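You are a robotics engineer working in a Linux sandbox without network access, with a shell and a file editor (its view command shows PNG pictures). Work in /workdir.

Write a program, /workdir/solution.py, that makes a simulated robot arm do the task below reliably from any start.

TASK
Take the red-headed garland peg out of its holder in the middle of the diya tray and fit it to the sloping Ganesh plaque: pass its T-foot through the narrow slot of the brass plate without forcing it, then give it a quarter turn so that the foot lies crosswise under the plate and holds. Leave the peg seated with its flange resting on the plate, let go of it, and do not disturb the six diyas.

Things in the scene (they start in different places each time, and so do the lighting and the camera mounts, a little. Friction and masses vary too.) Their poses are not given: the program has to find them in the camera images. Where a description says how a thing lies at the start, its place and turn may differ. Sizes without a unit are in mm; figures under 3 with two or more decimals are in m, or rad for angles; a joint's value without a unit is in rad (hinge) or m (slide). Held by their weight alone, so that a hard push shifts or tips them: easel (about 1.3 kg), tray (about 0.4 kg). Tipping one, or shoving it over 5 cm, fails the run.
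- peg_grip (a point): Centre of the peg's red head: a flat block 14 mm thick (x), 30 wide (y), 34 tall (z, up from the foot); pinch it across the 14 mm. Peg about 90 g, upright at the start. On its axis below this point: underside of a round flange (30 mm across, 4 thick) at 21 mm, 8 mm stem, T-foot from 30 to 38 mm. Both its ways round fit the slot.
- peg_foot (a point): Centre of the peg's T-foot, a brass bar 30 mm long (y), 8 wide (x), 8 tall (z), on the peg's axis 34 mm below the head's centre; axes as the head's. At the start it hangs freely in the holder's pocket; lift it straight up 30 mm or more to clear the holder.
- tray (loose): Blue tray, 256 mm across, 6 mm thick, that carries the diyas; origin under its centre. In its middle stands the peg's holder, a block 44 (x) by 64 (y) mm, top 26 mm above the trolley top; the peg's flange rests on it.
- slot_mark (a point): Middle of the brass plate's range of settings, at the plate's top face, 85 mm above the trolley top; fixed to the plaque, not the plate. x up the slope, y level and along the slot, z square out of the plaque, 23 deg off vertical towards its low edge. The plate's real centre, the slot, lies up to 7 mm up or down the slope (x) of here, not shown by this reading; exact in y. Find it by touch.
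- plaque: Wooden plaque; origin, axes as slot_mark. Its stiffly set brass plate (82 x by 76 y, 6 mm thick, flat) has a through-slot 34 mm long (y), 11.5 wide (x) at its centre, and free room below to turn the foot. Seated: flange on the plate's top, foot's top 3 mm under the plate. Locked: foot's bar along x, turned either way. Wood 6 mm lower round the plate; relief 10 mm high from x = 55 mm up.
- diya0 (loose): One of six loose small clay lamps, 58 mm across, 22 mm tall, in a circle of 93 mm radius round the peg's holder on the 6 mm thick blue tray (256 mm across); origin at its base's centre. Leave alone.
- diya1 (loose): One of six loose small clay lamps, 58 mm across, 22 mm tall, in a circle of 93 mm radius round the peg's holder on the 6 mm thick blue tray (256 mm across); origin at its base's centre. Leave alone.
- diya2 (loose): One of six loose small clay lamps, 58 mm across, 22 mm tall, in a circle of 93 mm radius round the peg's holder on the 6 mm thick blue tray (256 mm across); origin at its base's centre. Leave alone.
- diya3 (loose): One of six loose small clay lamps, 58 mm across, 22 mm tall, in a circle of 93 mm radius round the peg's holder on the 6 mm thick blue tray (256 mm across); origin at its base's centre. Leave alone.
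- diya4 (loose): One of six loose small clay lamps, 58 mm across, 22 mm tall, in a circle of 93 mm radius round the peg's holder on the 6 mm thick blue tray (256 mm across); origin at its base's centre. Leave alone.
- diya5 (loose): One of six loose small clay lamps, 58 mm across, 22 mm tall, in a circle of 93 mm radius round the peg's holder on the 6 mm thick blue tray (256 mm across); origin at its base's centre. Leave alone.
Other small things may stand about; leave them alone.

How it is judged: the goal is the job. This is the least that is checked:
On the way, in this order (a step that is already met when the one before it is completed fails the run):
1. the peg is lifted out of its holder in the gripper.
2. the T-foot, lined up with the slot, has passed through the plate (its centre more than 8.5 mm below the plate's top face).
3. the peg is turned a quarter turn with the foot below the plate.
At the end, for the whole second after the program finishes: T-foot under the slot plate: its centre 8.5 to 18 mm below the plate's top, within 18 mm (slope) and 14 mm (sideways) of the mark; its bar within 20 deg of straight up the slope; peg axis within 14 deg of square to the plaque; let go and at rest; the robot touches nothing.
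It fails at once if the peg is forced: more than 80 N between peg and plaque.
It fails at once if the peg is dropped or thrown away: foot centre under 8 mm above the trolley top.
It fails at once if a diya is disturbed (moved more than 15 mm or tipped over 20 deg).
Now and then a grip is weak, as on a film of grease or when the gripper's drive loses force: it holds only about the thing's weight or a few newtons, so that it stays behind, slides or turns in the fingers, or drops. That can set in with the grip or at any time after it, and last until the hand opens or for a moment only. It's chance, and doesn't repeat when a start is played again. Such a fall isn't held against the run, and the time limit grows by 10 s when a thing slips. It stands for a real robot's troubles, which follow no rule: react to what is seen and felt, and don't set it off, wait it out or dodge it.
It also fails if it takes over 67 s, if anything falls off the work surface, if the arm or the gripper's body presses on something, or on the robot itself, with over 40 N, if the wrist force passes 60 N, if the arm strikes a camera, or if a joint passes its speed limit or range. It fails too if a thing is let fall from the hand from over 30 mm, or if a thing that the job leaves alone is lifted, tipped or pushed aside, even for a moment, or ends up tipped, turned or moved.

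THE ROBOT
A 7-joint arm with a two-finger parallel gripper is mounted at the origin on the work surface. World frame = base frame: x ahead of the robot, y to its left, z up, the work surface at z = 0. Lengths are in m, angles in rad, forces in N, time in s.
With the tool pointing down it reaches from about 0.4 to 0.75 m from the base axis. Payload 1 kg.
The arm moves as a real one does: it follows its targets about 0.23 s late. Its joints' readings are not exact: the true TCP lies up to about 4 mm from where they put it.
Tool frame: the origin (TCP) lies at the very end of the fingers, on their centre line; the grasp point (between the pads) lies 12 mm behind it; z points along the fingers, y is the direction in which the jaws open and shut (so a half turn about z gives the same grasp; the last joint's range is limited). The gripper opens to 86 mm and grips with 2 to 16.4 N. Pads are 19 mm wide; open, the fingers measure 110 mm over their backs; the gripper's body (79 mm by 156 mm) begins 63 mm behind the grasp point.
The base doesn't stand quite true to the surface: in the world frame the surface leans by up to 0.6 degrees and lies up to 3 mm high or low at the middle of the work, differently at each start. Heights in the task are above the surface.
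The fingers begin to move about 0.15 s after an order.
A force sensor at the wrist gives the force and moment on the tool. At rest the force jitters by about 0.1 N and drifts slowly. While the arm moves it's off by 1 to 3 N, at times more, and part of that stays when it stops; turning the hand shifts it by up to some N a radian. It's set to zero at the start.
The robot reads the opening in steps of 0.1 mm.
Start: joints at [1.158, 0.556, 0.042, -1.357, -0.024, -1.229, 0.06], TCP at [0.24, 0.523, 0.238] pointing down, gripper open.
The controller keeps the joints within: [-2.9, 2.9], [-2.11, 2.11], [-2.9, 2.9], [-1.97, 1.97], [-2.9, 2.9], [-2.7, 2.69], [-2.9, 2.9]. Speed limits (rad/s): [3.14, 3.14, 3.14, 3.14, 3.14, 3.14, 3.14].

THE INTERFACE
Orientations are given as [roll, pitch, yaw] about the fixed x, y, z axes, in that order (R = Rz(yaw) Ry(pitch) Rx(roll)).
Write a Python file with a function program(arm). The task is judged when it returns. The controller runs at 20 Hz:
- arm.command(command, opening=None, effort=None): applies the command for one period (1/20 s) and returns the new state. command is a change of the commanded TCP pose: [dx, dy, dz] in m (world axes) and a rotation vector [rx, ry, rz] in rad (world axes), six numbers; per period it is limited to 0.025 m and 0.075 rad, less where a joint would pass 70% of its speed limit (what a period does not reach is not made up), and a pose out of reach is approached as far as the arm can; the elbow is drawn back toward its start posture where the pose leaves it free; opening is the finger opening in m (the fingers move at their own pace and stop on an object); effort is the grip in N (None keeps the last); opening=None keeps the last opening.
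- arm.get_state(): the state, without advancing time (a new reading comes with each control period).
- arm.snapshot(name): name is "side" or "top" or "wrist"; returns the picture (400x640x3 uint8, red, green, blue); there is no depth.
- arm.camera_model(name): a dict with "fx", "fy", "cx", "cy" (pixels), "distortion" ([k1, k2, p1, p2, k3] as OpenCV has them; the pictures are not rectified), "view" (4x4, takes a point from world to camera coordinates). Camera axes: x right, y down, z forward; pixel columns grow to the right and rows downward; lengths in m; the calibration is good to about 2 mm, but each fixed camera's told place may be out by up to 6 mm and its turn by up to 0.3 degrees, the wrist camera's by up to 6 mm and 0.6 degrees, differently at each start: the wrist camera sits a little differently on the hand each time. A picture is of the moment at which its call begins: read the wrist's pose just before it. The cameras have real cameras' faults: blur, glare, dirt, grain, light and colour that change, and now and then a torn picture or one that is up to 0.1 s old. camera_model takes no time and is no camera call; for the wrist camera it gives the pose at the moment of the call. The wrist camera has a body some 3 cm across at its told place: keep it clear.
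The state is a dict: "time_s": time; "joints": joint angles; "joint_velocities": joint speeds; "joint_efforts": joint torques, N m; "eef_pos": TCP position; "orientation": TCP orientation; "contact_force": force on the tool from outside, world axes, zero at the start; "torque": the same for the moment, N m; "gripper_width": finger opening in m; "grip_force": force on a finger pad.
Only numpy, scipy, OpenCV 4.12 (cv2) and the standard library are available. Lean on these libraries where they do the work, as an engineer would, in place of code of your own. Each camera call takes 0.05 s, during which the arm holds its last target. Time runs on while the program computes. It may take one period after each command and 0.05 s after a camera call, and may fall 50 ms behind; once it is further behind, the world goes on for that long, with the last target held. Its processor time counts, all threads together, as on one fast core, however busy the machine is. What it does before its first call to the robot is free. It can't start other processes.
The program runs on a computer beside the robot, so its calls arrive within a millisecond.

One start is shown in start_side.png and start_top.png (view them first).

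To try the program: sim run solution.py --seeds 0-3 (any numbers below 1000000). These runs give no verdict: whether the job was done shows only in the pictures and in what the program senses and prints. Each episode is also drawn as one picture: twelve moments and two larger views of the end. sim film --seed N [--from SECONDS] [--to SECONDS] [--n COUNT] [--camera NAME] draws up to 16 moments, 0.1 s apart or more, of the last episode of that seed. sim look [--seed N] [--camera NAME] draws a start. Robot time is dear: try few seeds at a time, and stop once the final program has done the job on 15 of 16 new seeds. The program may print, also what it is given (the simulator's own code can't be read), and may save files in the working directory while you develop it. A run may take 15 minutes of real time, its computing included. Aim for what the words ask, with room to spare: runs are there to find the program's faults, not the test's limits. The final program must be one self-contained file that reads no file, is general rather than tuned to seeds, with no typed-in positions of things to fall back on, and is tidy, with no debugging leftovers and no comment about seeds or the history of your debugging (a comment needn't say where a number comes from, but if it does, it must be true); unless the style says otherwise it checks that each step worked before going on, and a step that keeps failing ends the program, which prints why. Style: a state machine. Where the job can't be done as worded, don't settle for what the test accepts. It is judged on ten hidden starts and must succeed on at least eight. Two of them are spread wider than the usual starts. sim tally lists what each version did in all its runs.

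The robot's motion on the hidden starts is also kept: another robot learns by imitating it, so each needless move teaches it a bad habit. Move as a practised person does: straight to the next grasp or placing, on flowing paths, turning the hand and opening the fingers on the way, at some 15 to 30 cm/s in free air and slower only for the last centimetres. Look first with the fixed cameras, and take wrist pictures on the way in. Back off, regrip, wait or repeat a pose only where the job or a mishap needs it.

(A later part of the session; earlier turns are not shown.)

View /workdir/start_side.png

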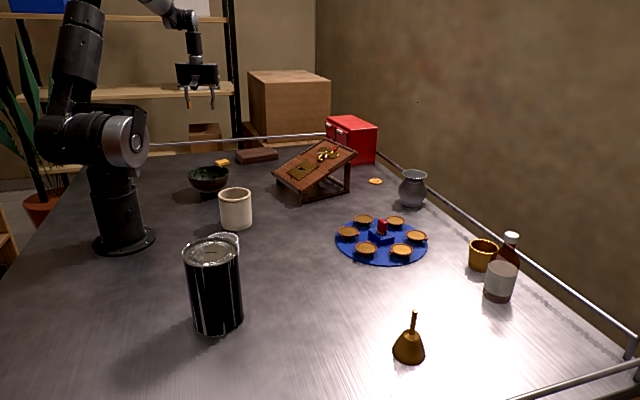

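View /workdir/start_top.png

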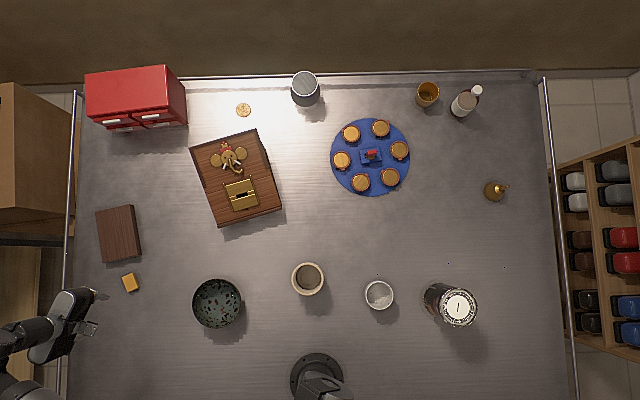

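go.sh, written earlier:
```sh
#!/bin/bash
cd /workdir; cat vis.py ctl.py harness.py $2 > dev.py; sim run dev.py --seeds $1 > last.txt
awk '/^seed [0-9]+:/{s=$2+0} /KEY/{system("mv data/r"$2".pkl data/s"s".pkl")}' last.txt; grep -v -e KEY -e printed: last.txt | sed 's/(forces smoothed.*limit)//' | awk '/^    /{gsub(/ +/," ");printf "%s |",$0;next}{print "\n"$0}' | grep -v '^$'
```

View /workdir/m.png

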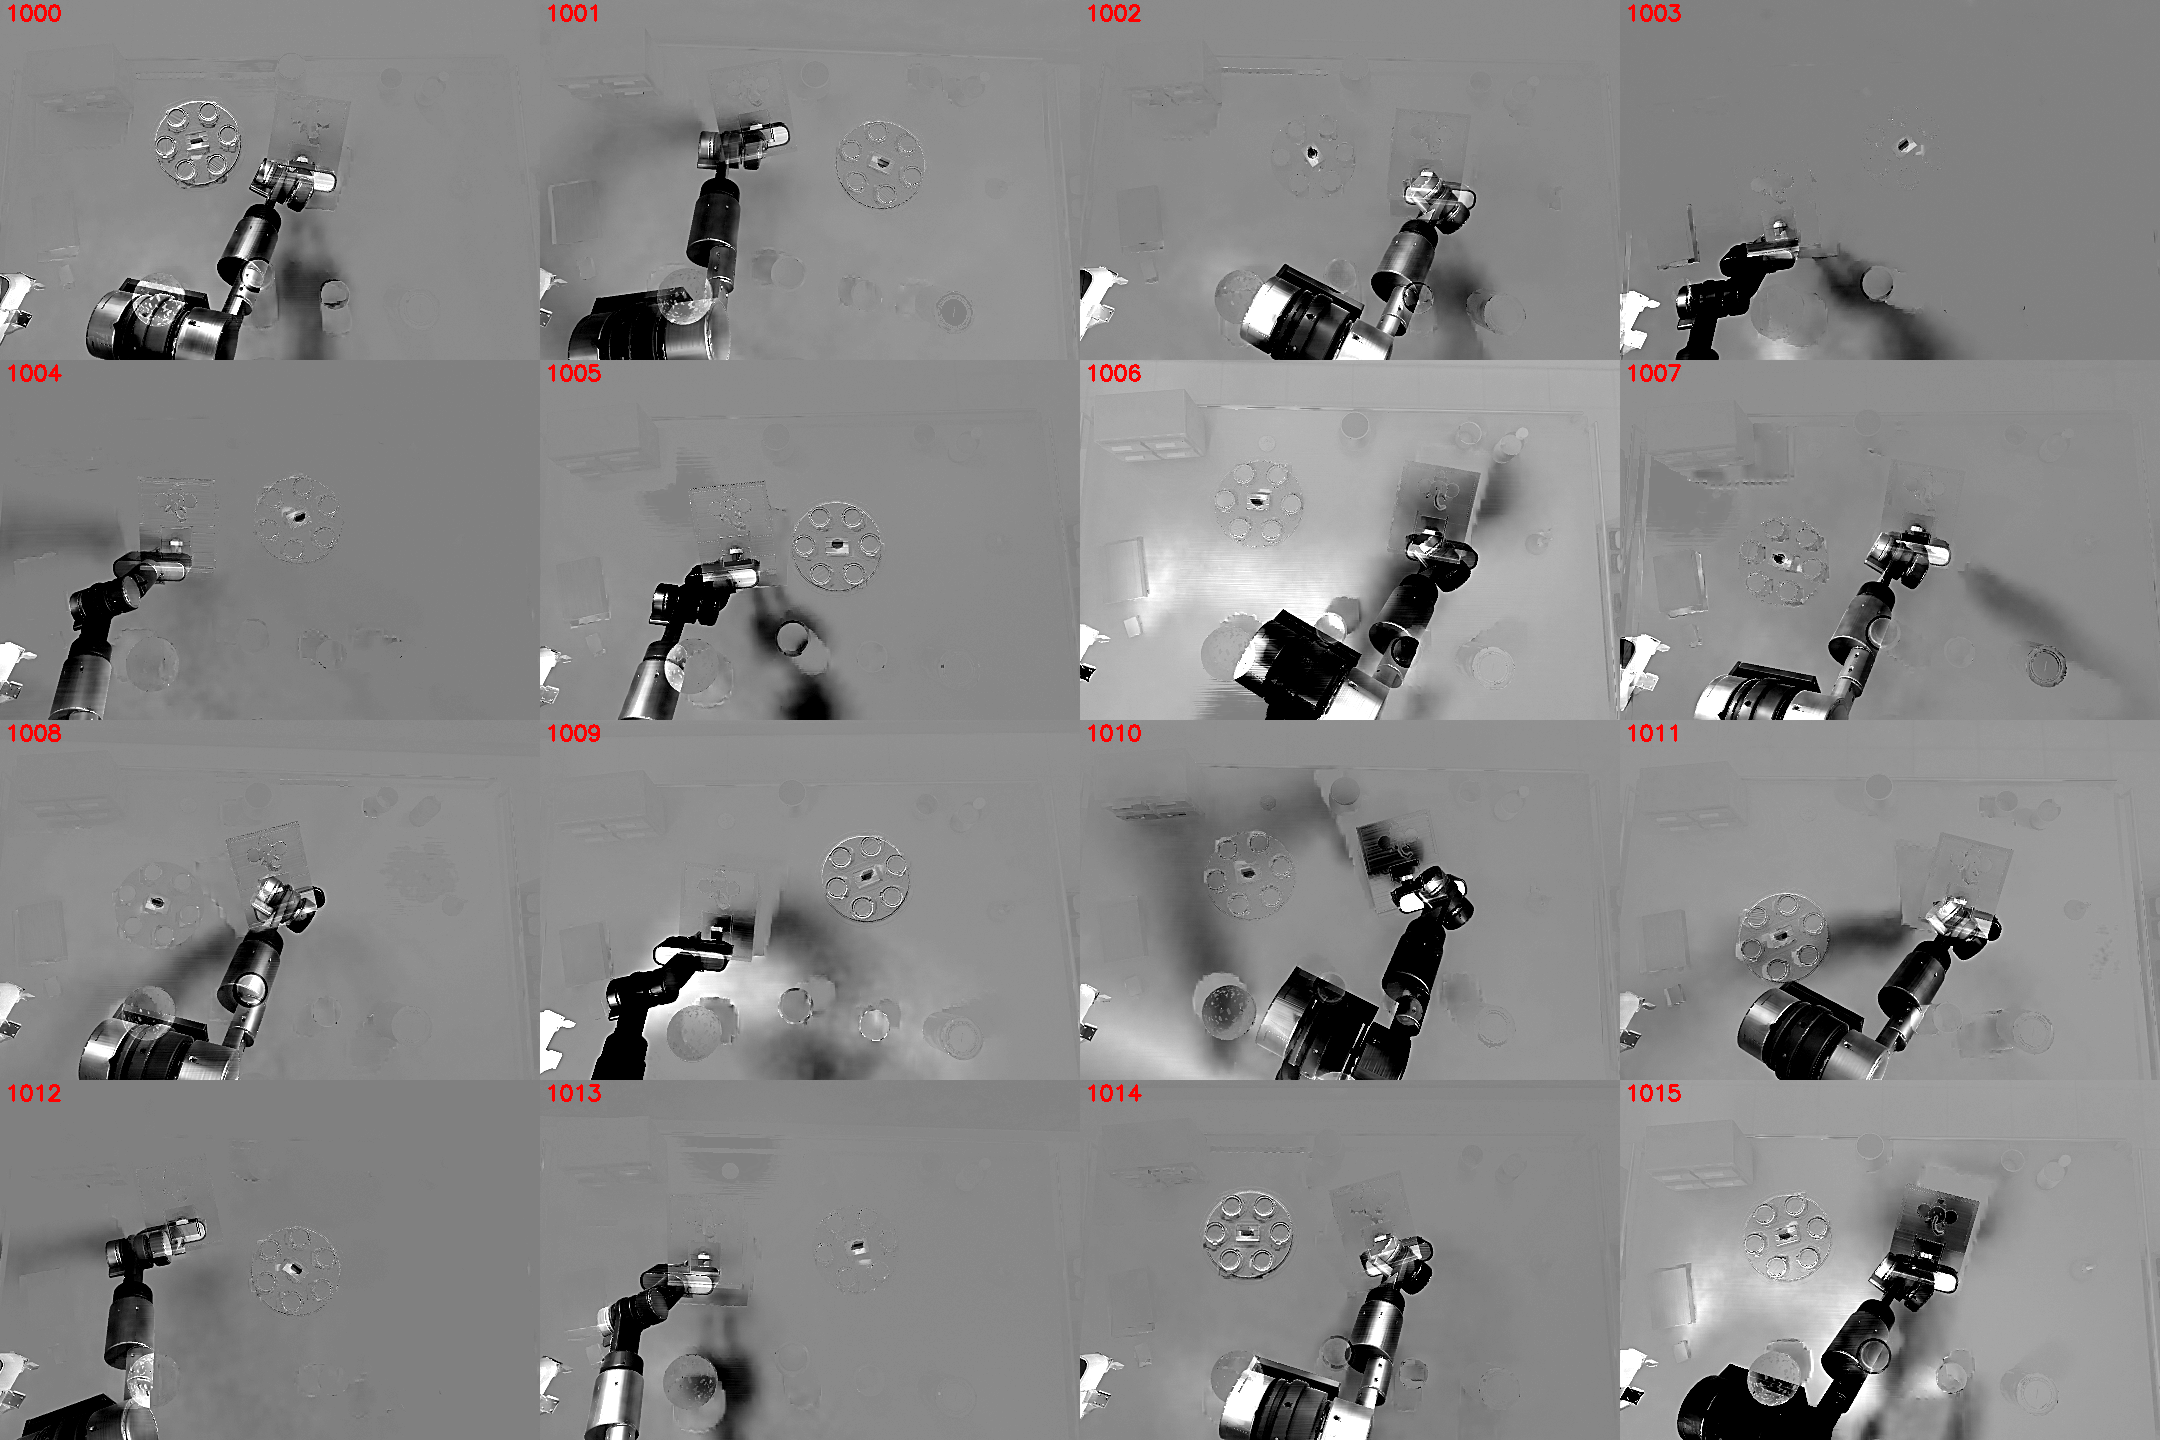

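```bash
cd /workdir; cat > ts.py <<'P'
import cv2,sys,subprocess,numpy as np
for s in sys.argv[1:]:
    f=subprocess.run(f'sim film --seed {s} --n 2 --camera top',shell=True,capture_output=True,text=True).stdout.split()[-1]
    i=cv2.imread(f).astype(np.float32);B=(i[...,0]-i[...,2])/(i.sum(2)+30);a,b=B[:,:600],B[:,600:]
    n,l,st,c=cv2.connectedComponentsWithStats((a>.15).astype(np.uint8));k=1+st[1:,4].argmax();x,y,w,h=st[k,:4]
    sl=np.s_[y-6:y+h+6,x-6:x+w+6];m=np.full(a[sl].shape,255,np.uint8);cv2.circle(m,(w//2+6,h//2+3),17,0,-1)
    cc,W=cv2.findTransformECC(a[sl].copy(),b[sl].copy(),np.eye(2,3,dtype=np.float32),cv2.MOTION_EUCLIDEAN,(3,100,1e-6),m,3)
    c=np.array([w/2+6,h/2+6]);d=(W@np.r_[c,1]-c)*256/w
    print(s,'tray shift x %.1f y %.1f |%.1f| mm rot %.1f deg cc %.2f'%(-d[1],-d[0],np.hypot(*d),np.degrees(W[0,1]),cc))
P
python3 ts.py $(seq 1000 1015); cat harness.py; ls -t data | head -12; sim film --seed 1000 --from 2.6 --to 4.9 --n 16 --camera wrist; grep -A8 'seed 1000: ran' fin_all.txt
```

```bash
cd /workdir; cat vis.py; for f in i1 i2 i3 i4 i5; do echo "## $f"; cat $f.py; done
```

```text
1000 tray shift x -3.3 y -0.8 |3.4| mm rot 0.3 deg cc 1.00
1001 tray shift x -6.5 y 2.3 |6.9| mm rot 0.6 deg cc 0.85
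1002 tray shift x 0.1 y 0.3 |0.3| mm rot 0.0 deg cc 0.93
1003 tray shift x -0.0 y -0.0 |0.0| mm rot -0.0 deg cc 1.00
1004 tray shift x -0.5 y -0.1 |0.5| mm rot -0.1 deg cc 1.00
1005 tray shift x -1.8 y 0.0 |1.8| mm rot -0.2 deg cc 1.00
1006 tray shift x -0.6 y -0.0 |0.6| mm rot -0.1 deg cc 1.00
1007 tray shift x 0.5 y 0.3 |0.6| mm rot -0.1 deg cc 0.92
1008 tray shift x 0.0 y -0.0 |0.0| mm rot 0.0 deg cc 1.00
1009 tray shift x -2.4 y -1.0 |2.6| mm rot 0.3 deg cc 1.00
1010 tray shift x -0.8 y -0.2 |0.8| mm rot -0.1 deg cc 1.00
1011 tray shift x -1.8 y -1.0 |2.0| mm rot 0.2 deg cc 1.00
1012 tray shift x -0.4 y 0.3 |0.5| mm rot 0.0 deg cc 1.00
1013 tray shift x -0.1 y -0.0 |0.1| mm rot 0.0 deg cc 1.00
1014 tray shift x -4.7 y -0.7 |4.7| mm rot 0.5 deg cc 1.00
1015 tray shift x -2.3 y -0.5 |2.3| mm rot -0.2 deg cc 1.00


import pickle as _pk, os as _os, traceback as _tb
_L={'dbg':[],'pics':[],'log':[]};_A=[None]
def DBG(*a,draw=None):
    _L['dbg'].append((_A[0].get_state()['time_s'],a,None if draw is None else (len(_L['pics'])-1,draw[0].camera,draw[1])))
class _Rec:
    def __init__(s,a): s.a=a;s.get_state=a.get_state;s.camera_model=a.camera_model
    def command(s,c,opening=None,effort=None):
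        st=s.a.command(c,opening,effort);_L['log'].append((c,opening,st));return st
    def snapshot(s,n):
        st=s.a.get_state();m=s.a.camera_model(n);im=s.a.snapshot(n);_L['pics'].append((n,st,m,im));return im
_prog=program
def program(arm):
    _A[0]=arm
    key='%06d'%(abs(arm.camera_model('top')['view'][1][3])*1e8%1e6)
    try:_prog(_Rec(arm))
    except Exception:print(_tb.format_exc())
    finally:
        _pk.dump(_L,open(f'data/r{key}.pkl','wb'));print('KEY',key)
s35.pkl
s149.pkl
s239.pkl
s33.pkl
bad35.pk
bad239.pk
s293.pkl
s34.pkl
s36.pkl
s32.pkl
s29.pkl
s31.pkl
picture: /workdir/pics/part_34_1000.png
seed 1000: ran (14.65 s, 0.05 s of it while the program computed)
  peaks (forces smoothed over 0.04 s; joint_speed as a share of its limit): {'wrist_N': 2.19, 'joint_speed': 0.34}
  printed:
      0.0 s  survey
      0.0 s  approach
      3.2 s  grasp
      4.3 s  carry
      7.5 s  insert
     10.3 s  lock
```

```text
"""Fit the garland peg to the Ganesh plaque: pick, insert, quarter turn, let go.

The overhead camera gives rough poses. The wrist camera, calibrated on the finger pads,
refines them on the way in. The force sensor tells when the peg is seated and guides the
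search for the slot if the foot lands on the plate.
"""
from collections import Counter, deque

import cv2
import numpy as np
from scipy.interpolate import BSpline
from scipy.ndimage import gaussian_filter1d
from scipy.signal import find_peaks
from scipy.spatial.transform import Rotation

cv2.setNumThreads(1)

MM = 1e-3
X, Y, Z = np.eye(3)
SLOPE = np.radians(23)
SLOT_HEIGHT = 85 * MM
TRAY_RADIUS, TRAY_TOP = 128 * MM, 6 * MM
DIYA_RING, DIYA_RADIUS = 93 * MM, 29 * MM
HEAD_HEIGHT = 47 * MM
STAT = []
HEAD_HALF = np.array([7, 15, 17]) * MM


def turn(rotvec):
    return Rotation.from_rotvec(rotvec).as_matrix()


def pose(position=(0, 0, 0), rotation=np.eye(3)):
    matrix = np.eye(4)
    matrix[:3, :3], matrix[:3, 3] = rotation, position
    return matrix


def apply(matrix, points):
    return np.asarray(points) @ matrix[:3, :3].T + matrix[:3, 3]


def yaw_of(frame):
    return np.arctan2(frame[1, 0], frame[0, 0])


def plaque_axes(yaw):
    return turn(yaw * Z) @ turn(-SLOPE * Y)


class View:
    """A picture with its lens model and the camera's pose in some frame."""

    def __init__(self, image, model, camera=None):
        self.image = np.asarray(image, np.float32)
        self.model = model
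        self.camera = np.linalg.inv(model["view"]) if camera is None else camera
        self.inverse = np.linalg.inv(self.camera)
        self.eye = self.camera[:3, 3]

    def carried(self, motion):
        """The same picture with the camera's pose transformed by `motion`."""
        return View(self.image, self.model, motion @ self.camera)

    def project(self, points):
        local = apply(self.inverse, points)
        x, y = local[..., 0] / local[..., 2], local[..., 1] / local[..., 2]
        k1, k2, p1, p2, k3 = self.model["distortion"]
        r2 = np.minimum(x * x + y * y, 1.2)
        radial = 1 + r2 * (k1 + r2 * (k2 + r2 * k3))
        u = x * radial + 2 * p1 * x * y + p2 * (r2 + 2 * x * x)
        v = y * radial + 2 * p2 * x * y + p1 * (r2 + 2 * y * y)
        m = self.model
        return np.stack([m["fx"] * u + m["cx"], m["fy"] * v + m["cy"]], -1)

    def sample(self, pixels):
        return cv2.remap(self.image, pixels.astype(np.float32), None, cv2.INTER_LINEAR,
                         borderMode=cv2.BORDER_REPLICATE)

    def rectify(self, frame, half_x, half_y, step):
        """The picture laid on the frame's xy plane, and the 3-D point of each cell."""
        x, y = np.mgrid[-half_x:half_x + step / 2:step, -half_y:half_y + step / 2:step]
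        points = apply(frame, np.stack([x, y, 0 * x], -1))
        return self.sample(self.project(points)), points

    def at_height(self, point, height):
        ray = point - self.eye
        return self.eye + ray * (height - self.eye[2]) / ray[2]


# ---------------------------------------------------------------- edge fitting

def line(start, end, pieces):
    """An edge given in mm, as short pieces of five points each: array (pieces, 5, 3) in m."""
    share = (np.arange(pieces * 5) + 0.5)[:, None] / (pieces * 5)
    return ((1 - share) * np.array(start) + share * np.array(end)).reshape(pieces, 5, 3) * MM


def rectangle(x0, x1, half_y, z, pieces):
    corners = [(x0, -half_y, z), (x1, -half_y, z), (x1, half_y, z), (x0, half_y, z)]
    return np.concatenate([line(corners[i - 1], corners[i], pieces) for i in range(4)])


def circle(radius, z, pieces):
    angle = np.linspace(0, 2 * np.pi, pieces * 5, endpoint=False)
    ring = np.stack([radius * np.cos(angle), radius * np.sin(angle), z + 0 * angle], -1)
    return ring.reshape(pieces, 5, 3) * MM


PLAQUE_OUTLINE = rectangle(-77, 173, 100, -4, 8)
TRAY_RIM = circle(127.7, 0, 48)


def moved(frame, step):
    """The frame shifted by step[:3] and turned about its origin by step[3:]."""
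    return pose(frame[:3, 3] + step[:3], turn(step[3:]) @ frame[:3, :3])


def normals(pixels):
    along = pixels[:, -1] - pixels[:, 0]
    return along[:, ::-1] * [1, -1] / (np.linalg.norm(along, axis=1, keepdims=True) + 1e-9)


def edge_response(view, points, reach):
    """Colour contrast across each edge piece, at offsets of up to `reach` pixels."""
    pixels = view.project(points)
    normal = normals(pixels)
    offsets = np.arange(-reach - 2, reach + 2.1, 0.5)
    grid = pixels[:, :, None] + offsets[:, None] * normal[:, None, None]
    profile = view.sample(grid.reshape(-1, len(offsets), 2))
    profile = profile.reshape(len(points), 5, len(offsets), -1).mean(1)
    response = np.linalg.norm(gaussian_filter1d(profile, 1.4, axis=1, order=1), axis=-1)
    inside = np.all((pixels > 3) & (pixels < np.array(view.image.shape[1::-1]) - 4), (1, 2))
    return offsets[4:-4], response[:, 4:-4] * inside[:, None], normal


def fit_edges(view, edges, frame, sigma, reaches):
    """Move `frame` until its `edges` lie on those of the picture.

    sigma: prior spread of the six pose steps (0 holds one fixed).
    Returns the frame and which of the edge pieces agree with it.
    """
    sigma = np.asarray(sigma, float)
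    steps = np.diag(sigma)[sigma > 0]
    total = np.zeros(len(steps))
    for reach in reaches:
        now = moved(frame, total @ steps)
        offsets, response, normal = edge_response(view, apply(now, edges), reach)
        rows = np.arange(len(edges))
        peak = 1 + np.argmax((response * np.exp(-0.5 * (offsets / reach) ** 2))[:, 1:-1], 1)
        left, top, right = (response[rows, peak + k] for k in (-1, 0, 1))
        found = (top >= left) & (top >= right) & (top > 0)
        shift = offsets[peak] + found * 0.25 * (right - left) / (2 * top - left - right + 1e-6)
        strength = found * np.minimum(top / (np.median(top) + 1e-6), 1)
        base = view.project(apply(now, edges[:, 2]))
        jacobian = np.stack([
            ((view.project(apply(moved(now, 0.01 * s), edges[:, 2])) - base) * normal).sum(1) * 100
            for s in steps], 1)
        change = np.zeros(len(steps))
        for scale in np.geomspace(reach, 0.6, 6):
            weight = strength / (1 + ((shift - jacobian @ change) / scale) ** 2) ** 2 / 0.5
            weighted = jacobian.T * weight
            change = np.linalg.solve(weighted @ jacobian + np.eye(len(steps)), weighted @ shift - total)
        total += change
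    agree = found & (np.abs(shift - jacobian @ change) < 1)
    return moved(frame, total @ steps), agree


# ---------------------------------------------------------------- overhead survey

def best_match(picture, kernel):
    response = cv2.filter2D(picture, -1, kernel.astype(np.float32), borderType=cv2.BORDER_CONSTANT)
    _, score, _, (column, row) = cv2.minMaxLoc(response)
    return score, (row, column)


def box_kernel(half_x, half_y, margin, yaw, step):
    size = int(np.hypot(half_x + margin, half_y + margin) / step)
    u, v = np.mgrid[-size:size + 1, -size:size + 1] * step
    x, y = np.abs(u * np.cos(yaw) + v * np.sin(yaw)), np.abs(v * np.cos(yaw) - u * np.sin(yaw))
    inside = (x < half_x) & (y < half_y)
    ring = (x < half_x + margin) & (y < half_y + margin) & ~inside
    return inside / inside.sum() - ring / ring.sum()


def locate_tray(view, warmth, points, step):
    """The tray's pose, matched as a blue disc with a ring of six warm lamps; or None."""
    x, y = np.mgrid[-28:29, -28:29] * step * view.eye[2] / (view.eye[2] - SLOT_HEIGHT)
    matches = []
    for phase in np.radians(np.arange(0, 60, 10)):
        pattern = -np.float32(np.hypot(x, y) < TRAY_RADIUS)
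        for angle in phase + np.arange(6) * np.pi / 3:
            pattern[np.hypot(x - DIYA_RING * np.cos(angle), y - DIYA_RING * np.sin(angle)) < DIYA_RADIUS] = 1
        _, score, _, (column, row) = cv2.minMaxLoc(cv2.matchTemplate(warmth, pattern, cv2.TM_CCOEFF_NORMED))
        matches.append((score, row + 28, column + 28))
    score, row, column = max(matches)
    STAT.append(score)
    if score < 0.5:
        return None
    tray = pose([*view.at_height(points[row, column], 2 * TRAY_TOP)[:2], TRAY_TOP])
    return fit_edges(view, TRAY_RIM, tray, [5 * MM, 5 * MM, 0, 0, 0, 0], (3, 2))[0]


def locate_head(view, tray):
    """The head's pose: over the tray's middle, turned as the red patch there is."""
    patch, _ = view.rectify(pose([*tray[:2, 3], HEAD_HEIGHT + 8 * MM]), 0.04, 0.04, MM)
    patch = patch[..., 0] - patch[..., 1]
    patch -= np.median(patch)
    yaw = max(np.radians(np.arange(-90, 90, 7.5)),
              key=lambda yaw: best_match(patch, box_kernel(8 * MM, 16 * MM, 7 * MM, yaw, MM))[0])
    return pose([*tray[:2, 3], HEAD_HEIGHT], turn(yaw * Z))


def locate_plaque(view, wood, points, step):
    """The slot's rough pose, from the wood-coloured patch whose edges fit the plaque best; or None."""
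    kernels = {yaw: box_kernel(0.125, 0.103, 0.025, yaw, step) for yaw in np.radians(np.arange(-64, 65, 8))}
    fits = []
    for _ in range(3):
        guesses = sorted(((*best_match(wood, kernel), yaw) for yaw, kernel in kernels.items()), reverse=True)
        for score, cell, yaw in guesses[:2]:
            start = pose(points[cell] - turn(yaw * Z) @ PLAQUE_OUTLINE.mean((0, 1)) * [1, 1, 0], plaque_axes(yaw))
            start = shift_to_edges(view, PLAQUE_OUTLINE, start, 6)
            start[:3, 3] = view.at_height(start[:3, 3], SLOT_HEIGHT)
            plaque, fit = fit_edges(view, PLAQUE_OUTLINE, start, [0.02, 0.02, 0, 0, 0, 0.15], (6, 3, 2))
            fits.append((score + fit.mean(), plaque))
        score, plaque = max(fits, key=lambda entry: entry[0])
        if score > 1.2:
            break
        wood = wood * (np.linalg.norm(points - points[guesses[0][1]], axis=-1) > 0.1)
    STAT.append(score)
    return plaque if score > 0.8 else None


def survey(view):
    """Rough poses of the peg's head and of the slot from the overhead picture; or None."""
    step = 5 * MM
    flat, points = view.rectify(pose([0.6, 0, SLOT_HEIGHT]), 0.42, 0.66, step)
    red, green, blue = cv2.split(cv2.GaussianBlur(flat, (3, 3), 0))
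    warmth = (red - blue) / (red + blue + 10)
    warmth -= np.median(warmth)
    near = np.hypot(points[..., 0], points[..., 1]) < 0.99
    wood = np.clip(warmth / 0.15, 0, 1) * (green - blue > 0.12 * (red - green)) * near
    tray = locate_tray(view, warmth, points, step)
    slot = locate_plaque(view, wood[::2, ::2], points[::2, ::2], 2 * step)
    return None if tray is None or slot is None else (locate_head(view, tray), slot)


# ---------------------------------------------------------------- wrist camera

def silhouette(centre, half, rounding, eye):
    """Outline edges of a rounded box seen from `eye`; all in the box's frame, in mm."""
    centre, core = np.array(centre, float), np.array(half, float) - rounding
    edges = []
    for axis in range(3):
        i, j = (axis + 1) % 3, (axis + 2) % 3
        for sign_i, sign_j in ((1, 1), (1, -1), (-1, 1), (-1, -1)):
            middle = np.zeros(3)
            middle[[i, j]] = sign_i * core[i], sign_j * core[j]
            sight = eye - centre - middle
            if (sign_i * sight[i] > 0) != (sign_j * sight[j] > 0):
                outward = np.zeros(3)
                outward[[i, j]] = sign_i * abs(sight[j]), sign_j * abs(sight[i])
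                middle += centre + rounding * outward / np.linalg.norm(outward)
                along = np.eye(3)[axis] * core[axis]
                edges.append(line(middle - along, middle + along, 3 if core[axis] > 2 else 1))
    return np.concatenate(edges)


def eye_in(view, frame):
    return apply(np.linalg.inv(frame), view.eye) / MM


def by_colour(view):
    """The view with shading and exposure largely divided out."""
    image = cv2.GaussianBlur(view.image, (3, 3), 0.7)
    level = cv2.transform(image, np.ones((3, 3), np.float32))
    return View(image / (level + 0.4 * image[::8, ::8].mean() + 4), view.model, view.camera)


def by_redness(view, yellow_penalty=1.2):
    """The view with only the peg's red left in it; brass, wood and the tray come out dark."""
    image = cv2.GaussianBlur(view.image, (3, 3), 0.7)
    red, green, blue = cv2.split(image)
    excess = red - green - yellow_penalty * np.maximum(green - blue, 0)
    redness = np.maximum(excess, 0) / (red + 0.15 * image[::8, ::8].mean() + 3)
    return View(cv2.merge([redness] * 3), view.model, view.camera)


def shift_to_edges(view, edges, frame, reach):
    """Slide the frame across the picture, up to `reach` pixels, to where its edges are strongest."""
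    pixels = view.project(apply(frame, edges))
    corner = pixels[:, 2].min(0).astype(int) - reach - 1
    width, height = pixels[:, 2].max(0).astype(int) + reach + 3 - corner
    patch = view.sample(np.stack(np.meshgrid(np.arange(width), np.arange(height)), -1) + corner)
    du, dv = cv2.Sobel(patch, -1, 1, 0, ksize=5), cv2.Sobel(patch, -1, 0, 1, ksize=5)
    score = 0
    for (u, v), (nu, nv) in zip(np.round(pixels[:, 2] - corner).astype(int), normals(pixels).tolist()):
        window = np.s_[v - reach:v + reach + 1, u - reach:u + reach + 1]
        across = du[window] * nu + dv[window] * nv
        score = score + np.sqrt(np.sqrt(np.einsum("ijk,ijk->ij", across, across)))
    shift = np.array(cv2.minMaxLoc(cv2.GaussianBlur(score, (3, 3), 0))[3]) - reach
    depth = apply(view.inverse @ frame, edges.mean((0, 1)))[2]
    return pose(view.camera[:3, :2] @ shift * depth / view.model["fx"]) @ frame


def find_pads(view, tool, opening):
    """Where the finger pads are seen, as an offset from where they are told to be (tool axes); or None."""
    middle = opening / MM / 2 + 1.5
    edges = np.concatenate([silhouette((0, side * middle, -12.3), (9.5, 1.5, 12.3), 0.4, eye_in(view, tool))
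                            for side in (-1, 1)])
    seen = shift_to_edges(view, edges, tool, 20)
    seen, fit = fit_edges(view, edges, seen, [3 * MM] * 3 + [0] * 3, (3, 2))
    return apply(np.linalg.inv(tool), seen[:3, 3]) if fit.mean() > 0.24 else None


def head_outline(view, head):
    return silhouette((0, 0, 0), HEAD_HALF / MM, 2, eye_in(view, head))


def red_across_outline(view, head):
    """Redness just inside and just outside each piece of the head's outline, from the flange end on."""
    outline = view.project(apply(head, head_outline(view, head)))
    outline = outline[np.argsort(outline[:, 2, 1])]
    normal = normals(outline)
    normal *= np.sign(np.sum(normal * (outline[:, 2] - view.project(head[:3, 3])), 1, keepdims=True))
    return [view.sample(outline + pixels * normal[:, None]).mean((1, 2)) for pixels in (-4, 4)]


def red_contrast(view, head):
    """How well the head stands out: the contrast all round plus that at its weaker end."""
    contrast = np.subtract(*red_across_outline(view, head))
    return contrast.mean() + min(contrast[:3].mean(), contrast[-3:].mean())


def red_share(view, head):
    """The share of the outline that is red inside and not outside; the top's far edge counts most."""
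    inside, outside = red_across_outline(view, head)
    clear = inside - outside > max(0.25 * np.percentile(inside, 80), 0.04)
    return 0.75 * clear.mean() + 0.25 * clear[-3:].mean()


def find_tray(view, tray):
    tray, fit = fit_edges(view, TRAY_RIM, tray, [10 * MM] * 3 + [0] * 3, (16, 6, 2))
    return tray if fit.mean() > 0.25 else None


def fit_standing_head(red, head):
    for reaches in ((6,), (3, 2)):
        head, _ = fit_edges(red, head_outline(red, head), head, [4 * MM, 4 * MM, 0, 0, 0, 0.2], reaches)
    return head


def find_standing_head(view, guess, least_share):
    """The head of a peg whose flange rests on the same face as the guess's does; or None."""
    for yellow_penalty in (1.2, 0.0):  # glare can tint the head yellow
        red = by_redness(view, yellow_penalty).carried(np.linalg.inv(guess))
        head = fit_standing_head(red, pose())
        if red_share(red, head) < 0.95:
            start = max((pose(rotation=turn(yaw * Z)) for yaw in np.radians(np.arange(-60, 61, 15))),
                        key=lambda turned: red_contrast(red, turned))
            start = shift_to_edges(red, head_outline(red, start), start, 20)
            start[:3, 3] = red.at_height(start[:3, 3], 0)
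            head = max(head, fit_standing_head(red, start), key=lambda fitted: red_share(red, fitted))
        STAT.append(red_share(red, head))
        if red_share(red, head) > least_share:
            return guess @ head
    return None


def slot_ends(view, guess, side, tool):
    """Yield (strength, slot pose) for up to two patches unlike what lies round three of their sides."""
    flat, points = view.rectify(guess @ pose(13.5 * MM * side * Y), 0.052, 0.03, MM)
    # The slot shows shadow or bright steel, so yellowness says more than brightness.
    patch = cv2.transform(cv2.blur(np.sqrt(flat + 2), (6, 8)), np.array([[1, 0, -1], [0, 1, -1], [0.15, 0.15, 0.15]]))
    left, right, beyond = np.roll(patch, 11, 0), np.roll(patch, -11, 0), np.roll(patch, -7 * side, 1)
    score = np.min([np.linalg.norm(patch - other, axis=-1) for other in (left, right, beyond)], 0)
    score -= 0.8 * np.linalg.norm(beyond - (left + right) / 2, axis=-1)
    u, v = np.moveaxis(view.project(points) - view.project(apply(tool, [15 * MM, 0, 30 * MM])), -1, 0)
    score[(v > -3) & (np.abs(u) < 16 + v)] = 0  # behind the peg and fingers
    score, points = score[12:-12, 10:-10].copy(), points[12:-12, 10:-10]
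    top = score.max()
    for _ in range(2):
        _, best, _, (column, row) = cv2.minMaxLoc(score)
        if best > max(0.5, 0.3 * top):
            yield best / top, pose(points[row, column] - 13.5 * MM * side * guess[:3, 1], guess[:3, :3])
        cv2.circle(score, (column, row), 6, 0, -1)


def find_slot(view, guess, side, tool):
    """The slot's pose, from the edges that the held peg leaves in sight on the camera's side; or None."""
    opening = [line((-4.5, 17 * side, 0), (4.5, 17 * side, 0), 4)]
    opening += [line((x, 16 * side, 0), (x, 2 * side, 0), 4) for x in (-5.75, 5.75)]
    plate = np.concatenate(opening + [line((x, -34, 0), (x, 34, 0), 7) for x in (-41, 41)])
    plaque = np.concatenate(opening + [line((-60, 101.5 * side, -6), (25, 101.5 * side, -6), 8),
                                       line((60, -101.5 * side, -4.7), (150, -101.5 * side, -4.7), 8)])
    finds = []
    for strength, start in slot_ends(view, guess, side, tool):
        start[:3, 3] = view.at_height(start[:3, 3], guess[2, 3])
        slot, fit = fit_edges(view, plate, start, [5 * MM] * 3 + [0, 0, 0.05], (6, 3, 2))
        # The plaque's long sides confirm the find and, being further apart, give a better distance.
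        refined, sides = fit_edges(view, plaque, slot, [5 * MM] * 3 + [0.006, 0.006, 0.02], (6, 4, 2))
        change = np.abs(apply(np.linalg.inv(slot), refined[:3, 3]))
        confirmed = sides[-16:].sum() >= 8 and np.all(change < np.array([1.5, 4, 8]) * MM)
        if fit.mean() > 0.5 and (confirmed or fit.mean() > 0.68 and fit[:4].sum() >= 3):
            slot = pose(refined[:3, 3], plaque_axes(yaw_of(refined))) if confirmed else slot
            finds.append((strength + fit.mean() + confirmed, slot))
    return max(finds, key=lambda find: find[0])[1] if finds else None


def find_slid_head(view, last):
    """The head's new pose between the pads (tool frame) if it has clearly slid from `last`, else None."""
    view = by_redness(view)
    starts = [pose(slide * MM * Z) @ last for slide in range(-18, 25, 3)]
    head = max(starts, key=lambda start: red_contrast(view, start))
    head, fit = fit_edges(view, head_outline(view, head), head, [MM, 0.3 * MM, 3 * MM, 0, 0, 0], (4, 3))
    slide = np.linalg.norm(view.project(head[:3, 3]) - view.project(last[:3, 3]))
    clearer = red_contrast(view, head) > 1.5 * max(red_contrast(view, last), 0.05)
    return head if slide > 5 and fit.mean() > 0.3 and clearer else None


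def find_foot_end(view, head, side):
    """How much farther out than expected the foot's near end shows against the open slot.

    The view and the head are in the slot's frame. None if the slot is not behind that end.
    """
    end = apply(head, np.array([0, 14.9 * side, -37.2]) * MM)
    behind = view.at_height(end, 0)
    if abs(behind[0]) > 3 * MM or not -7 * MM < side * behind[1] < 12 * MM:
        return None
    along = np.arange(15.5, -13, -0.2) * MM * side
    across = behind[0] / 2 + np.linspace(-2, 2, 9) * MM
    strip = along[:, None, None] * Y + across[:, None] * X
    red, _, blue = gaussian_filter1d(view.sample(view.project(strip)).mean(1), 2.5, axis=0, order=1).T
    change = np.hypot(red, blue)
    edges, _ = find_peaks(change, height=0.35 * change.max())
    if not len(edges) or (red - blue)[edges[0]] < 0.15 * change[edges[0]]:
        return None
    return side * (view.at_height(along[edges[0]] * Y, end[2])[1] - end[1])
## i1
SEQ=[.02]*5+[0.];WHEN=lambda j:j.robot.target[2,3]>j.head[2,3]-.004
_f=Job.firm;_p=Job.pinching
Job.firm=lambda j:True;Job.pinching=lambda j:j.robot.width>.0115 if j.held is not None and _S['n'] and not j.attempts else _p(j)

_cmd=_Rec.command;_S={'n':0,'job':None};_init=Job.__init__
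def _i(self,arm):_init(self,arm);_S['job']=self
Job.__init__=_i
def _c(s,c,opening=None,effort=None):
    j=_S['job']
    if j.held is not None and _S['n']<len(SEQ) and (_S['n'] or WHEN(j)):
        opening=SEQ[_S['n']];_S['n']+=1
    return _cmd(s,c,opening,effort)
_Rec.command=_c
## i2
SEQ=[.0145,0.];WHEN=lambda j:not j.over_holder()

_cmd=_Rec.command;_S={'n':0,'job':None};_init=Job.__init__
def _i(self,arm):_init(self,arm);_S['job']=self
Job.__init__=_i
def _c(s,c,opening=None,effort=None):
    j=_S['job']
    if j.held is not None and _S['n']<len(SEQ) and (_S['n'] or WHEN(j)):
        opening=SEQ[_S['n']];_S['n']+=1
    return _cmd(s,c,opening,effort)
_Rec.command=_c
## i3
_fs=find_slot
def find_slot(v,g,s,t):
    r=_fs(v,g,s,t);return None if r is None else r@pose([.004,-.003,0])
find_foot_end=lambda *a:None
## i4
SEQ=[.03]*6;WHEN=lambda j:j.slot_sightings and j.foot()[2]<.002

_cmd=_Rec.command;_S={'n':0,'job':None};_init=Job.__init__
def _i(self,arm):_init(self,arm);_S['job']=self
Job.__init__=_i
def _c(s,c,opening=None,effort=None):
    j=_S['job']
    if j.held is not None and _S['n']<len(SEQ) and (_S['n'] or WHEN(j)):
        opening=SEQ[_S['n']];_S['n']+=1
    return _cmd(s,c,opening,effort)
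_Rec.command=_c
## i5
_sv=survey
def survey(v):
    h,s=_sv(v);return h@pose(rotation=turn(Z*.9)),pose([.025,0,0])@s
```

```bash
cd /workdir; cp solution.py solution_v21.bak; ./go.sh 1014; cat > gl.py <<'P'
import pickle,sys
from vis import *
np.set_printoptions(precision=1,suppress=True,linewidth=220)
for s in sys.argv[1:]:
  L=pickle.load(open(f'data/s{s}.pkl','rb'));D=L['dbg']
  t0=[t for t,a,d in D if a[0]=='held'][0]
  for t,a,d in D:
    if t0-1.7<t<=t0 and a[0] in('head','tray','held','pads'):print('%.2f'%t,*a)
  H=[a for t,a,d in D if a[0]=='head' and t<t0][-3:];h=np.median([a[1] for a in H],0)
  for c,o,st in L['log']:
    if t0-.9<st['time_s']<t0+.85:print('%.2f'%st['time_s'],'cmd',np.array(c[:3])/MM,'tcp',st['eef_pos']/MM-h,'w %.1f g %.1f'%(st['gripper_width']/MM,st['grip_force']),'F',np.array(st['contact_force']),'qd',np.array(st['joint_velocities'])*100)
P
python3 gl.py 1014
```

```text
seed 1014: ran (13.95 s)
  peaks : {'wrist_N': 6.58, 'joint_speed': 0.35}
 0.0 s survey | 0.0 s approach | 2.9 s grasp | 4.0 s carry | 7.3 s insert | 9.6 s lock | 11.6 s release | 12.5 s inspect | Peg seated, locked and let go. |
seed 1014 drawn, picture: /workdir/pics/film_63_1014.png
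1 run
2.35 pads [-2.9  1.7 -0.6] 1
2.35 tray [636.8 279.    2.6] 1 tcp [623.7 284.4 146.5]
2.35 head [636.6 280.2  43.6] 3.7564791946934455
2.50 pads [-3.3  1.5 -0.2] 1
2.50 tray [636.9 279.5   3.1] 1 tcp [631.1 282.1 125.7]
2.50 head [636.9 280.4  44.1] 4.08925919124404
2.65 pads [-3.2  1.5 -0.6] 1
2.65 tray [637.2 279.5   3.5] 1 tcp [635.8 284.6 110.4]
2.65 head [637.2 280.8  44.5] 3.8204659866502584
2.80 pads [-4.4  1.7  0.9] 1
2.80 tray [637.2 279.5   3.5] 1 tcp [635.2 285.8  96.1]
2.80 head [637.4 280.6  44.5] 3.8393709840338395
3.95 held [-0.2  0.  -8. ] [ 1.8  0.3  6.3 12.5 -1.2 -0.8]
3.10 cmd [ 0.1  0.1 -4.4] tcp [-1.   0.4 32.7] w 44.0 g 0.0 F [-0.3  1.4  0.8] qd [ 3.5  6.6 -2.4 -1.9  0.3  8.9  2.2]
3.15 cmd [ 0.1 -0.1 -4.6] tcp [-1.2  1.1 29.8] w 44.0 g 0.0 F [-0.3  1.7  1.2] qd [ 3.2  8.3 -2.5 -2.6  0.1  9.9  1.7]
3.20 cmd [ 0.1 -0.1 -4.5] tcp [-1.5  1.5 26.2] w 44.0 g 0.0 F [0.2 1.1 0.7] qd [ 2.6  9.8 -2.9 -3.3 -0.  11.4  1.5]
3.25 cmd [ 0.1 -0.2 -4.2] tcp [-1.7  1.7 22.2] w 44.0 g 0.0 F [-0.3  0.7  0.2] qd [ 1.8 10.8 -2.7 -3.5 -0.1 12.5  1.1]
3.30 cmd [ 0.2 -0.2 -3.8] tcp [-1.9  1.6 17.9] w 44.0 g 0.0 F [-0.5  1.1 -0.1] qd [ 1.4 11.2 -2.8 -3.4 -0.1 12.9  0.8]
3.35 cmd [ 0.2 -0.1 -3.3] tcp [-2.   1.6 13.5] w 44.0 g 0.0 F [-0.6  0.6  0.2] qd [ 1.2 11.4 -2.6 -3.5  0.2 13.3  0.4]
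3.40 cmd [ 0.2 -0.1 -2.6] tcp [-2.1  1.6  9.2] w 44.0 g 0.0 F [-0.9  0.8  0.6] qd [ 1.1 10.7 -2.3 -3.  -0.2 12.8  0.3]
3.45 cmd [ 0.2 -0.1 -1.7] tcp [-2.1  1.5  5.2] w 44.0 g 0.0 F [0.4 0.9 0.5] qd [ 1.  10.1 -2.2 -2.7  0.  11.7  0.1]
3.50 cmd [ 0.2 -0.1 -0.7] tcp [-2.1  1.5  1.6] w 44.0 g 0.0 F [0.6 0.6 0.3] qd [ 0.7  8.7 -2.  -2.2  0.1 10.6  0. ]
3.55 cmd [ 0.2 -0.1 -0.1] tcp [-2.1  1.3 -1.5] w 44.0 g 0.0 F [-0.2  1.   1. ] qd [ 0.5  7.1 -1.5 -1.7 -2.3  8.6 -0.4]
3.60 cmd [ 0.2 -0.1 -0.1] tcp [-1.8  1.  -3.9] w 44.0 g 0.0 F [-0.1  0.9  0.6] qd [ 0.2  5.6 -1.6 -1.  -0.5  6.7  0.3]
3.65 cmd [ 0.1 -0.1 -0.1] tcp [-1.6  0.8 -5.5] w 40.0 g 0.0 F [0.5 0.8 0.7] qd [ 0.4  3.8 -1.5 -0.2 -0.5  4.6  0.3]
3.70 cmd [ 0.1 -0.  -0. ] tcp [-1.2  0.6 -6.5] w 32.8 g 0.0 F [-0.2  0.9  0.8] qd [ 0.3  2.4 -1.2  0.2 -0.4  3.7  0.1]
3.75 cmd [ 0.1 -0.  -0. ] tcp [-0.9  0.5 -7. ] w 26.0 g 0.0 F [0.5 0.9 0.7] qd [ 0.2  1.5 -1.3  0.1 -0.2  2.2 -0.1]
3.80 cmd [ 0.  -0.  -0.1] tcp [-0.8  0.4 -7.4] w 21.6 g 0.0 F [0.3 0.5 1. ] qd [ 0.3  1.  -1.  -0.2 -0.1  1.4  0.1]
3.85 cmd [0. 0. 0.] tcp [-0.7  0.3 -7.8] w 18.1 g 0.0 F [0.3 0.6 0.6] qd [ 0.3  0.9 -0.8 -0.1  0.1  0.9 -0.1]
3.90 cmd [0. 0. 0.] tcp [-0.4  0.2 -8. ] w 14.9 g 0.1 F [0.7 0.6 0.6] qd [ 0.3  0.7 -1.   0.3  0.1  1.3 -0.4]
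3.95 cmd [0. 0. 0.] tcp [-0.4  0.2 -8. ] w 13.9 g 16.4 F [0.3 0.7 1.5] qd [ 0.3 -0.1 -0.7 -0.1  0.2 -0.   0.4]
4.00 cmd [0.  0.  1.3] tcp [-0.4  0.1 -8. ] w 13.9 g 16.4 F [0.1 0.8 2. ] qd [ 0.7  0.2 -0.8 -0.  -0.1  0.2 -1.8]
4.05 cmd [0.  0.  1.3] tcp [-0.4  0.1 -8. ] w 13.9 g 16.4 F [0.3 1.1 2.1] qd [ 0.3  0.1 -0.7  0.2  0.1 -0.1 -1. ]
4.10 cmd [ 0.  -0.   2.2] tcp [-0.4  0.1 -8. ] w 13.9 g 16.4 F [0.3 0.8 2. ] qd [ 0.3 -0.  -0.4 -0.1  0.1  0.2 -1. ]
4.15 cmd [-0.  -0.   3.1] tcp [-0.4  0.1 -8. ] w 13.9 g 16.4 F [0.4 1.4 2.1] qd [ 0.4  0.  -0.5 -0.1 -0.   0.1 -1.1]
4.20 cmd [0. 0. 4.] tcp [-0.4  0.  -8. ] w 13.9 g 16.4 F [0.5 1.1 1.7] qd [ 0.2  0.2 -0.5  0.3 -0.9 -3.1 -1.2]
4.25 cmd [0. 0. 5.] tcp [-1.  -0.5 -8. ] w 13.9 g 16.4 F [0.8 0.8 1.3] qd [-0.3 -0.1 -0.9 -0.1  0.  -0.2 -1.7]
4.30 cmd [-0.   0.   6.2] tcp [-1.4 -1.3 -8. ] w 13.9 g 16.4 F [2.3 1.2 0. ] qd [ -1.2  -0.1   0.3   1.   -0.1 -10.1  -0.8]
4.35 cmd [0.  0.  7.5] tcp [-3.1 -2.4 -7. ] w 13.9 g 16.4 F [ 1.5  1.2 -0.9] qd [ -0.8  -6.1  -0.2   0.7   4.4 -20.7  -2. ]
4.40 cmd [-0.  -0.   8.9] tcp [-4.6 -2.9 -3.3] w 13.9 g 16.4 F [-0.2  0.3 -2.4] qd [  0.9 -12.3   0.1   4.9   3.3 -19.7  -1.4]
4.45 cmd [ 0.   0.  10.3] tcp [-4.2 -2.1  2.9] w 13.9 g 16.4 F [ 0.4  0.5 -1.8] qd [  1.3 -17.    0.7   9.9   2.7 -18.1  -1.7]
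4.55 cmd [ 0.   0.  11.7] tcp [-1.6 -1.3 20.1] w 13.9 g 16.4 F [1.1 0.1 0.2] qd [ -1.  -20.5  -0.8  12.3   0.7 -24.   -0.9]
4.60 cmd [-0.  -0.  21.4] tcp [ 0.2 -1.7 28.7] w 13.9 g 16.4 F [1.3 1.2 0.1] qd [ -1.5 -17.3  -0.3  12.3   0.5 -22.6  -1.1]
4.65 cmd [-0.6 -2.7 13.6] tcp [ 0.5 -2.3 36.3] w 13.9 g 16.4 F [ 1.7  0.5 -1.3] qd [ -0.  -16.7   0.6  11.5   2.6 -36.   -1.3]
4.70 cmd [-1.9 -8.8 10.6] tcp [-1.1 -3.  44.8] w 13.9 g 16.4 F [ 0.   1.2 -3.2] qd [  0.7 -22.6   2.   12.9   1.7 -42.2  -3.2]
4.75 cmd [ -2.5 -11.9   6.9] tcp [-1.6 -2.6 56.1] w 13.9 g 16.4 F [-1.2  1.2 -1.1] qd [  0.3 -31.3   2.3  11.    2.9 -30.8  -8.4]
```

```bash
cd /workdir; cat kin.py; cat > fr.py <<'P'
import pickle,glob,os
from vis import *
np.set_printoptions(precision=1,suppress=True,linewidth=220)
out={}
for f in sorted(glob.glob('data/s*.pkl'),key=os.path.getmtime):
  L=pickle.load(open(f,'rb'));D=L['dbg']
  h=[(t,a) for t,a,d in D if a[0]=='held' and len(a)>2 and np.size(a[2])==6]
  if not h: continue
  t0,a=h[0];S=[st for c,o,st in L['log'] if t0<=st['time_s']<t0+1];p0=S[0]['eef_pos'];b=np.arctan2(p0[1],p0[0]);R=turn(-b*Z)
  P=np.array([R@(s['eef_pos']-p0) for s in S])/MM;P=P[P[:,2]<18];k=np.hypot(*P[:,:2].T).argmax()
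  print(f[5:-4].ljust(6),'r %.2f b %4.0f'%(np.hypot(*p0[:2]),np.degrees(b)),'drift',P[k],'trim',R@a[2][:3],R@a[2][3:],'q',S[0]['joints'])
  out[f]=(t0,L['log'],a[2])
pickle.dump(out,open('data/logs.pk','wb'))
P
python3 fr.py
```

```text
import numpy as np,pickle
from vis import *
from scipy.optimize import least_squares
np.set_printoptions(precision=3,suppress=True,linewidth=200)
log,pics=pickle.load(open('data/p1.pkl','rb'))
import itertools
def fk(q,L,sg):
    T=np.eye(4)
    for i in range(7):
        T=T@pose((0,0,0),turn((Z if i%2==0 else Y)*q[i]*sg[i]))
        if i%2==0: T=T@pose((L[4+i//2] ,0,L[i//2]))
    return T
S=[l[2] for l in log[::12]]
best=[]
for s3,s5 in itertools.product((1,-1),repeat=2):
    sg=[1,1,s3,-1,s5,-1,1]
    r=least_squares(lambda L:np.r_[np.concatenate([fk(s['joints'],L,sg)[:3,3]-s['eef_pos'] for s in S]),L[4:]*.1],[.3,.3,.3,.3,0,0,0,0])
    best.append((r.cost,sg,r.x))
c,sg,L=min(best,key=lambda b:b[0]);print(c,sg,L)
s=S[0];Rt=fk(s['joints'],L,sg)[:3,:3].T@Rotation.from_euler('xyz',s['orientation']).as_matrix();print(Rt)
def ik(p,R):
    def f(q):
        T=fk(q,L,sg);return np.r_[T[:3,3]-p,Rotation.from_matrix(T[:3,:3]@Rt@R.T).as_rotvec(),(q[2]-.1)*.01]
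    return least_squares(f,S[-1]['joints']).x
for x,y,yaw in [(.63,-.118,15),(.55,.15,0),(.5,.15,15),(.46,.15,15),(.5,-.2,20),(.55,-.2,20),(.55,-.15,20),(.6,-.2,20),(.5,.2,-20)]:
  for h in (.012,.08):
    R=plaque_axes(np.radians(yaw));print(x,y,yaw,h,ik(np.array([x,y,.085])+R[:,2]*h,R@turn(Z*np.pi/2)@turn(X*np.pi)))
s12    r 0.69 b   14 drift [-3.7  0.2 11.3] trim [ 0.9 -0.5  0.2] [-1.7 -1.4 -0.1] q [ 0.2  1.   0.1 -1.1 -0.1 -1.1 -0.4]
s2     r 0.69 b  -18 drift [-4.3  0.2 11.1] trim [ 1.4 -0.1  0.4] [-0.  -2.7  0.9] q [-0.3  1.   0.1 -1.1 -0.1 -1.  -1.3]
s113   r 0.68 b  -11 drift [-4.1  0.5  5.1] trim [ 1.4 -0.2  0.3] [ 0.4 -2.7 -0.5] q [-0.2  1.   0.1 -1.2 -0.1 -1.  -1.4]
s22    r 0.54 b    5 drift [-4.6  0.7  2.5] trim [ 1.5 -0.3  0.1] [ 2.  -2.1  0.7] q [ 0.1  0.8  0.  -1.7 -0.  -0.7 -1.9]
s21    r 0.50 b  -13 drift [-4.1 -0.1 13.5] trim [ 1.5 -0.3  0.3] [ 0.3 -2.5 -0.7] q [-0.1  0.7 -0.1 -1.8  0.1 -0.7 -1.7]
s20    r 0.65 b   20 drift [-4.9  0.4  5.5] trim [ 1.  -0.6  0.2] [ 0.4 -2.3  0.2] q [ 0.3  0.9  0.1 -1.3 -0.1 -0.9 -1.4]
s24    r 0.54 b   25 drift [-4.8 -0.7 13.5] trim [ 0.8 -0.9  0.1] [-0.7 -2.1 -0.9] q [ 0.5  0.7 -0.  -1.7  0.  -0.7 -1. ]
s26    r 0.58 b  -12 drift [-3.6  0.1 13.3] trim [ 1.5 -0.2  0.2] [ 0.7 -2.6 -0.2] q [-0.1  0.8 -0.  -1.5  0.  -0.8 -1.6]
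s25    r 0.52 b  -23 drift [-4.3  0.  13.5] trim [1.6 3.4 2.9] [8.4 1.4 0.3] q [-0.3  0.7 -0.1 -1.7  0.1 -0.7 -2. ]
s27    r 0.68 b   24 drift [-4.5 -1.1 11.6] trim [ 0.9 -1.   0.1] [-0.6 -2.  -0.8] q [ 0.4  1.   0.1 -1.1 -0.1 -1.  -0.7]
s157   r 0.62 b   12 drift [-2.9 -0.1 15. ] trim [1.7 0.1 6.4] [-11.7   1.8   0.7] q [ 0.3  0.9 -0.1 -1.3  0.1 -0.9  1.5]
s23    r 0.70 b   -9 drift [-4.7  2.3 10.3] trim [1.4 0.1 0.1] [ 1.7 -2.3  0.6] q [-0.2  1.   0.1 -1.1 -0.1 -1.1 -1.6]
s28    r 0.71 b  -26 drift [-5.2 -0.9 10.4] trim [1.8 2.1 6.5] [9.6 8.7 1. ] q [-0.5  1.   0.1 -1.  -0.1 -1.1 -2.6]
s123   r 0.54 b   11 drift [-2.8 -0.1 -0. ] trim [ 1.3 -1.1  0.3] [1.9 1.8 0. ] q [ 0.4  0.8 -0.2 -1.6  0.2 -0.8  2.3]
s30    r 0.69 b   -6 drift [-4.6  3.6 10.3] trim [2.2 2.9 2.8] [ 7.5 -4.2  0. ] q [-0.1  1.   0.1 -1.1 -0.1 -1.  -1.2]
s31    r 0.59 b   17 drift [-4.2  0.  12.7] trim [ 1.6 -0.1  6.4] [  4.7 -10.9  -0.9] q [ 0.4  0.8 -0.  -1.5  0.  -0.8 -0.5]
s29    r 0.69 b  -18 drift [-3.6  0.9  5.1] trim [ 1.5 -0.3  0.2] [ 1.3 -2.3 -0.3] q [-0.3  1.   0.1 -1.1 -0.1 -1.  -1.8]
s32    r 0.61 b   30 drift [-4.5  0.5  6. ] trim [3.5 0.8 2.7] [ 7.1 -2.4  0.5] q [ 0.5  0.8  0.1 -1.4 -0.1 -0.9 -1.4]
s36    r 0.61 b  -13 drift [-4.1  0.4  6.3] trim [ 1.7 -0.4  0.2] [ 2.2 -1.7 -0.3] q [-0.2  0.9  0.  -1.4 -0.  -0.9 -2.2]
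s34    r 0.66 b  -22 drift [-4.2  0.1  1.7] trim [1.6 3.2 2.8] [8.4 1.3 0.6] q [-0.4  0.9  0.  -1.2 -0.  -1.  -1.9]
s293   r 0.68 b   -7 drift [-3.7 -0.3 11.6] trim [ 1.5 -0.6  0.1] [-0.2 -2.5  0.1] q [-0.1  1.   0.1 -1.2 -0.1 -1.  -1.2]
s33    r 0.55 b   10 drift [-4.2 -2.1 13.4] trim [ 1.4 -0.5  0.3] [ 0.6 -2.6 -0.4] q [ 0.2  0.8 -0.  -1.6  0.  -0.7 -1.5]
s239   r 0.66 b  -28 drift [-3.7 -0.6 12.5] trim [ 1.3 -0.1  0.3] [-0.7 -2.2  1. ] q [-0.5  0.9  0.  -1.2 -0.  -1.  -1. ]
s149   r 0.55 b  -14 drift [-4.5  0.  13.3] trim [2.  3.  2.8] [ 8.   2.6 -0.3] q [-0.2  0.8 -0.  -1.6  0.  -0.7 -2.1]
s35    r 0.65 b   24 drift [-2.7 -0.2 15.2] trim [ 1.  -1.2  0. ] [-0.5  2.7  0.4] q [ 0.5  1.  -0.1 -1.2  0.1 -0.9  1.5]
s1014  r 0.70 b   24 drift [-5.1 -1.1  4.7] trim [ 1.8 -0.4  6.3] [11.  -6.1 -0.8] q [ 0.4  1.   0.1 -1.1 -0.1 -1.1 -1.1]
```

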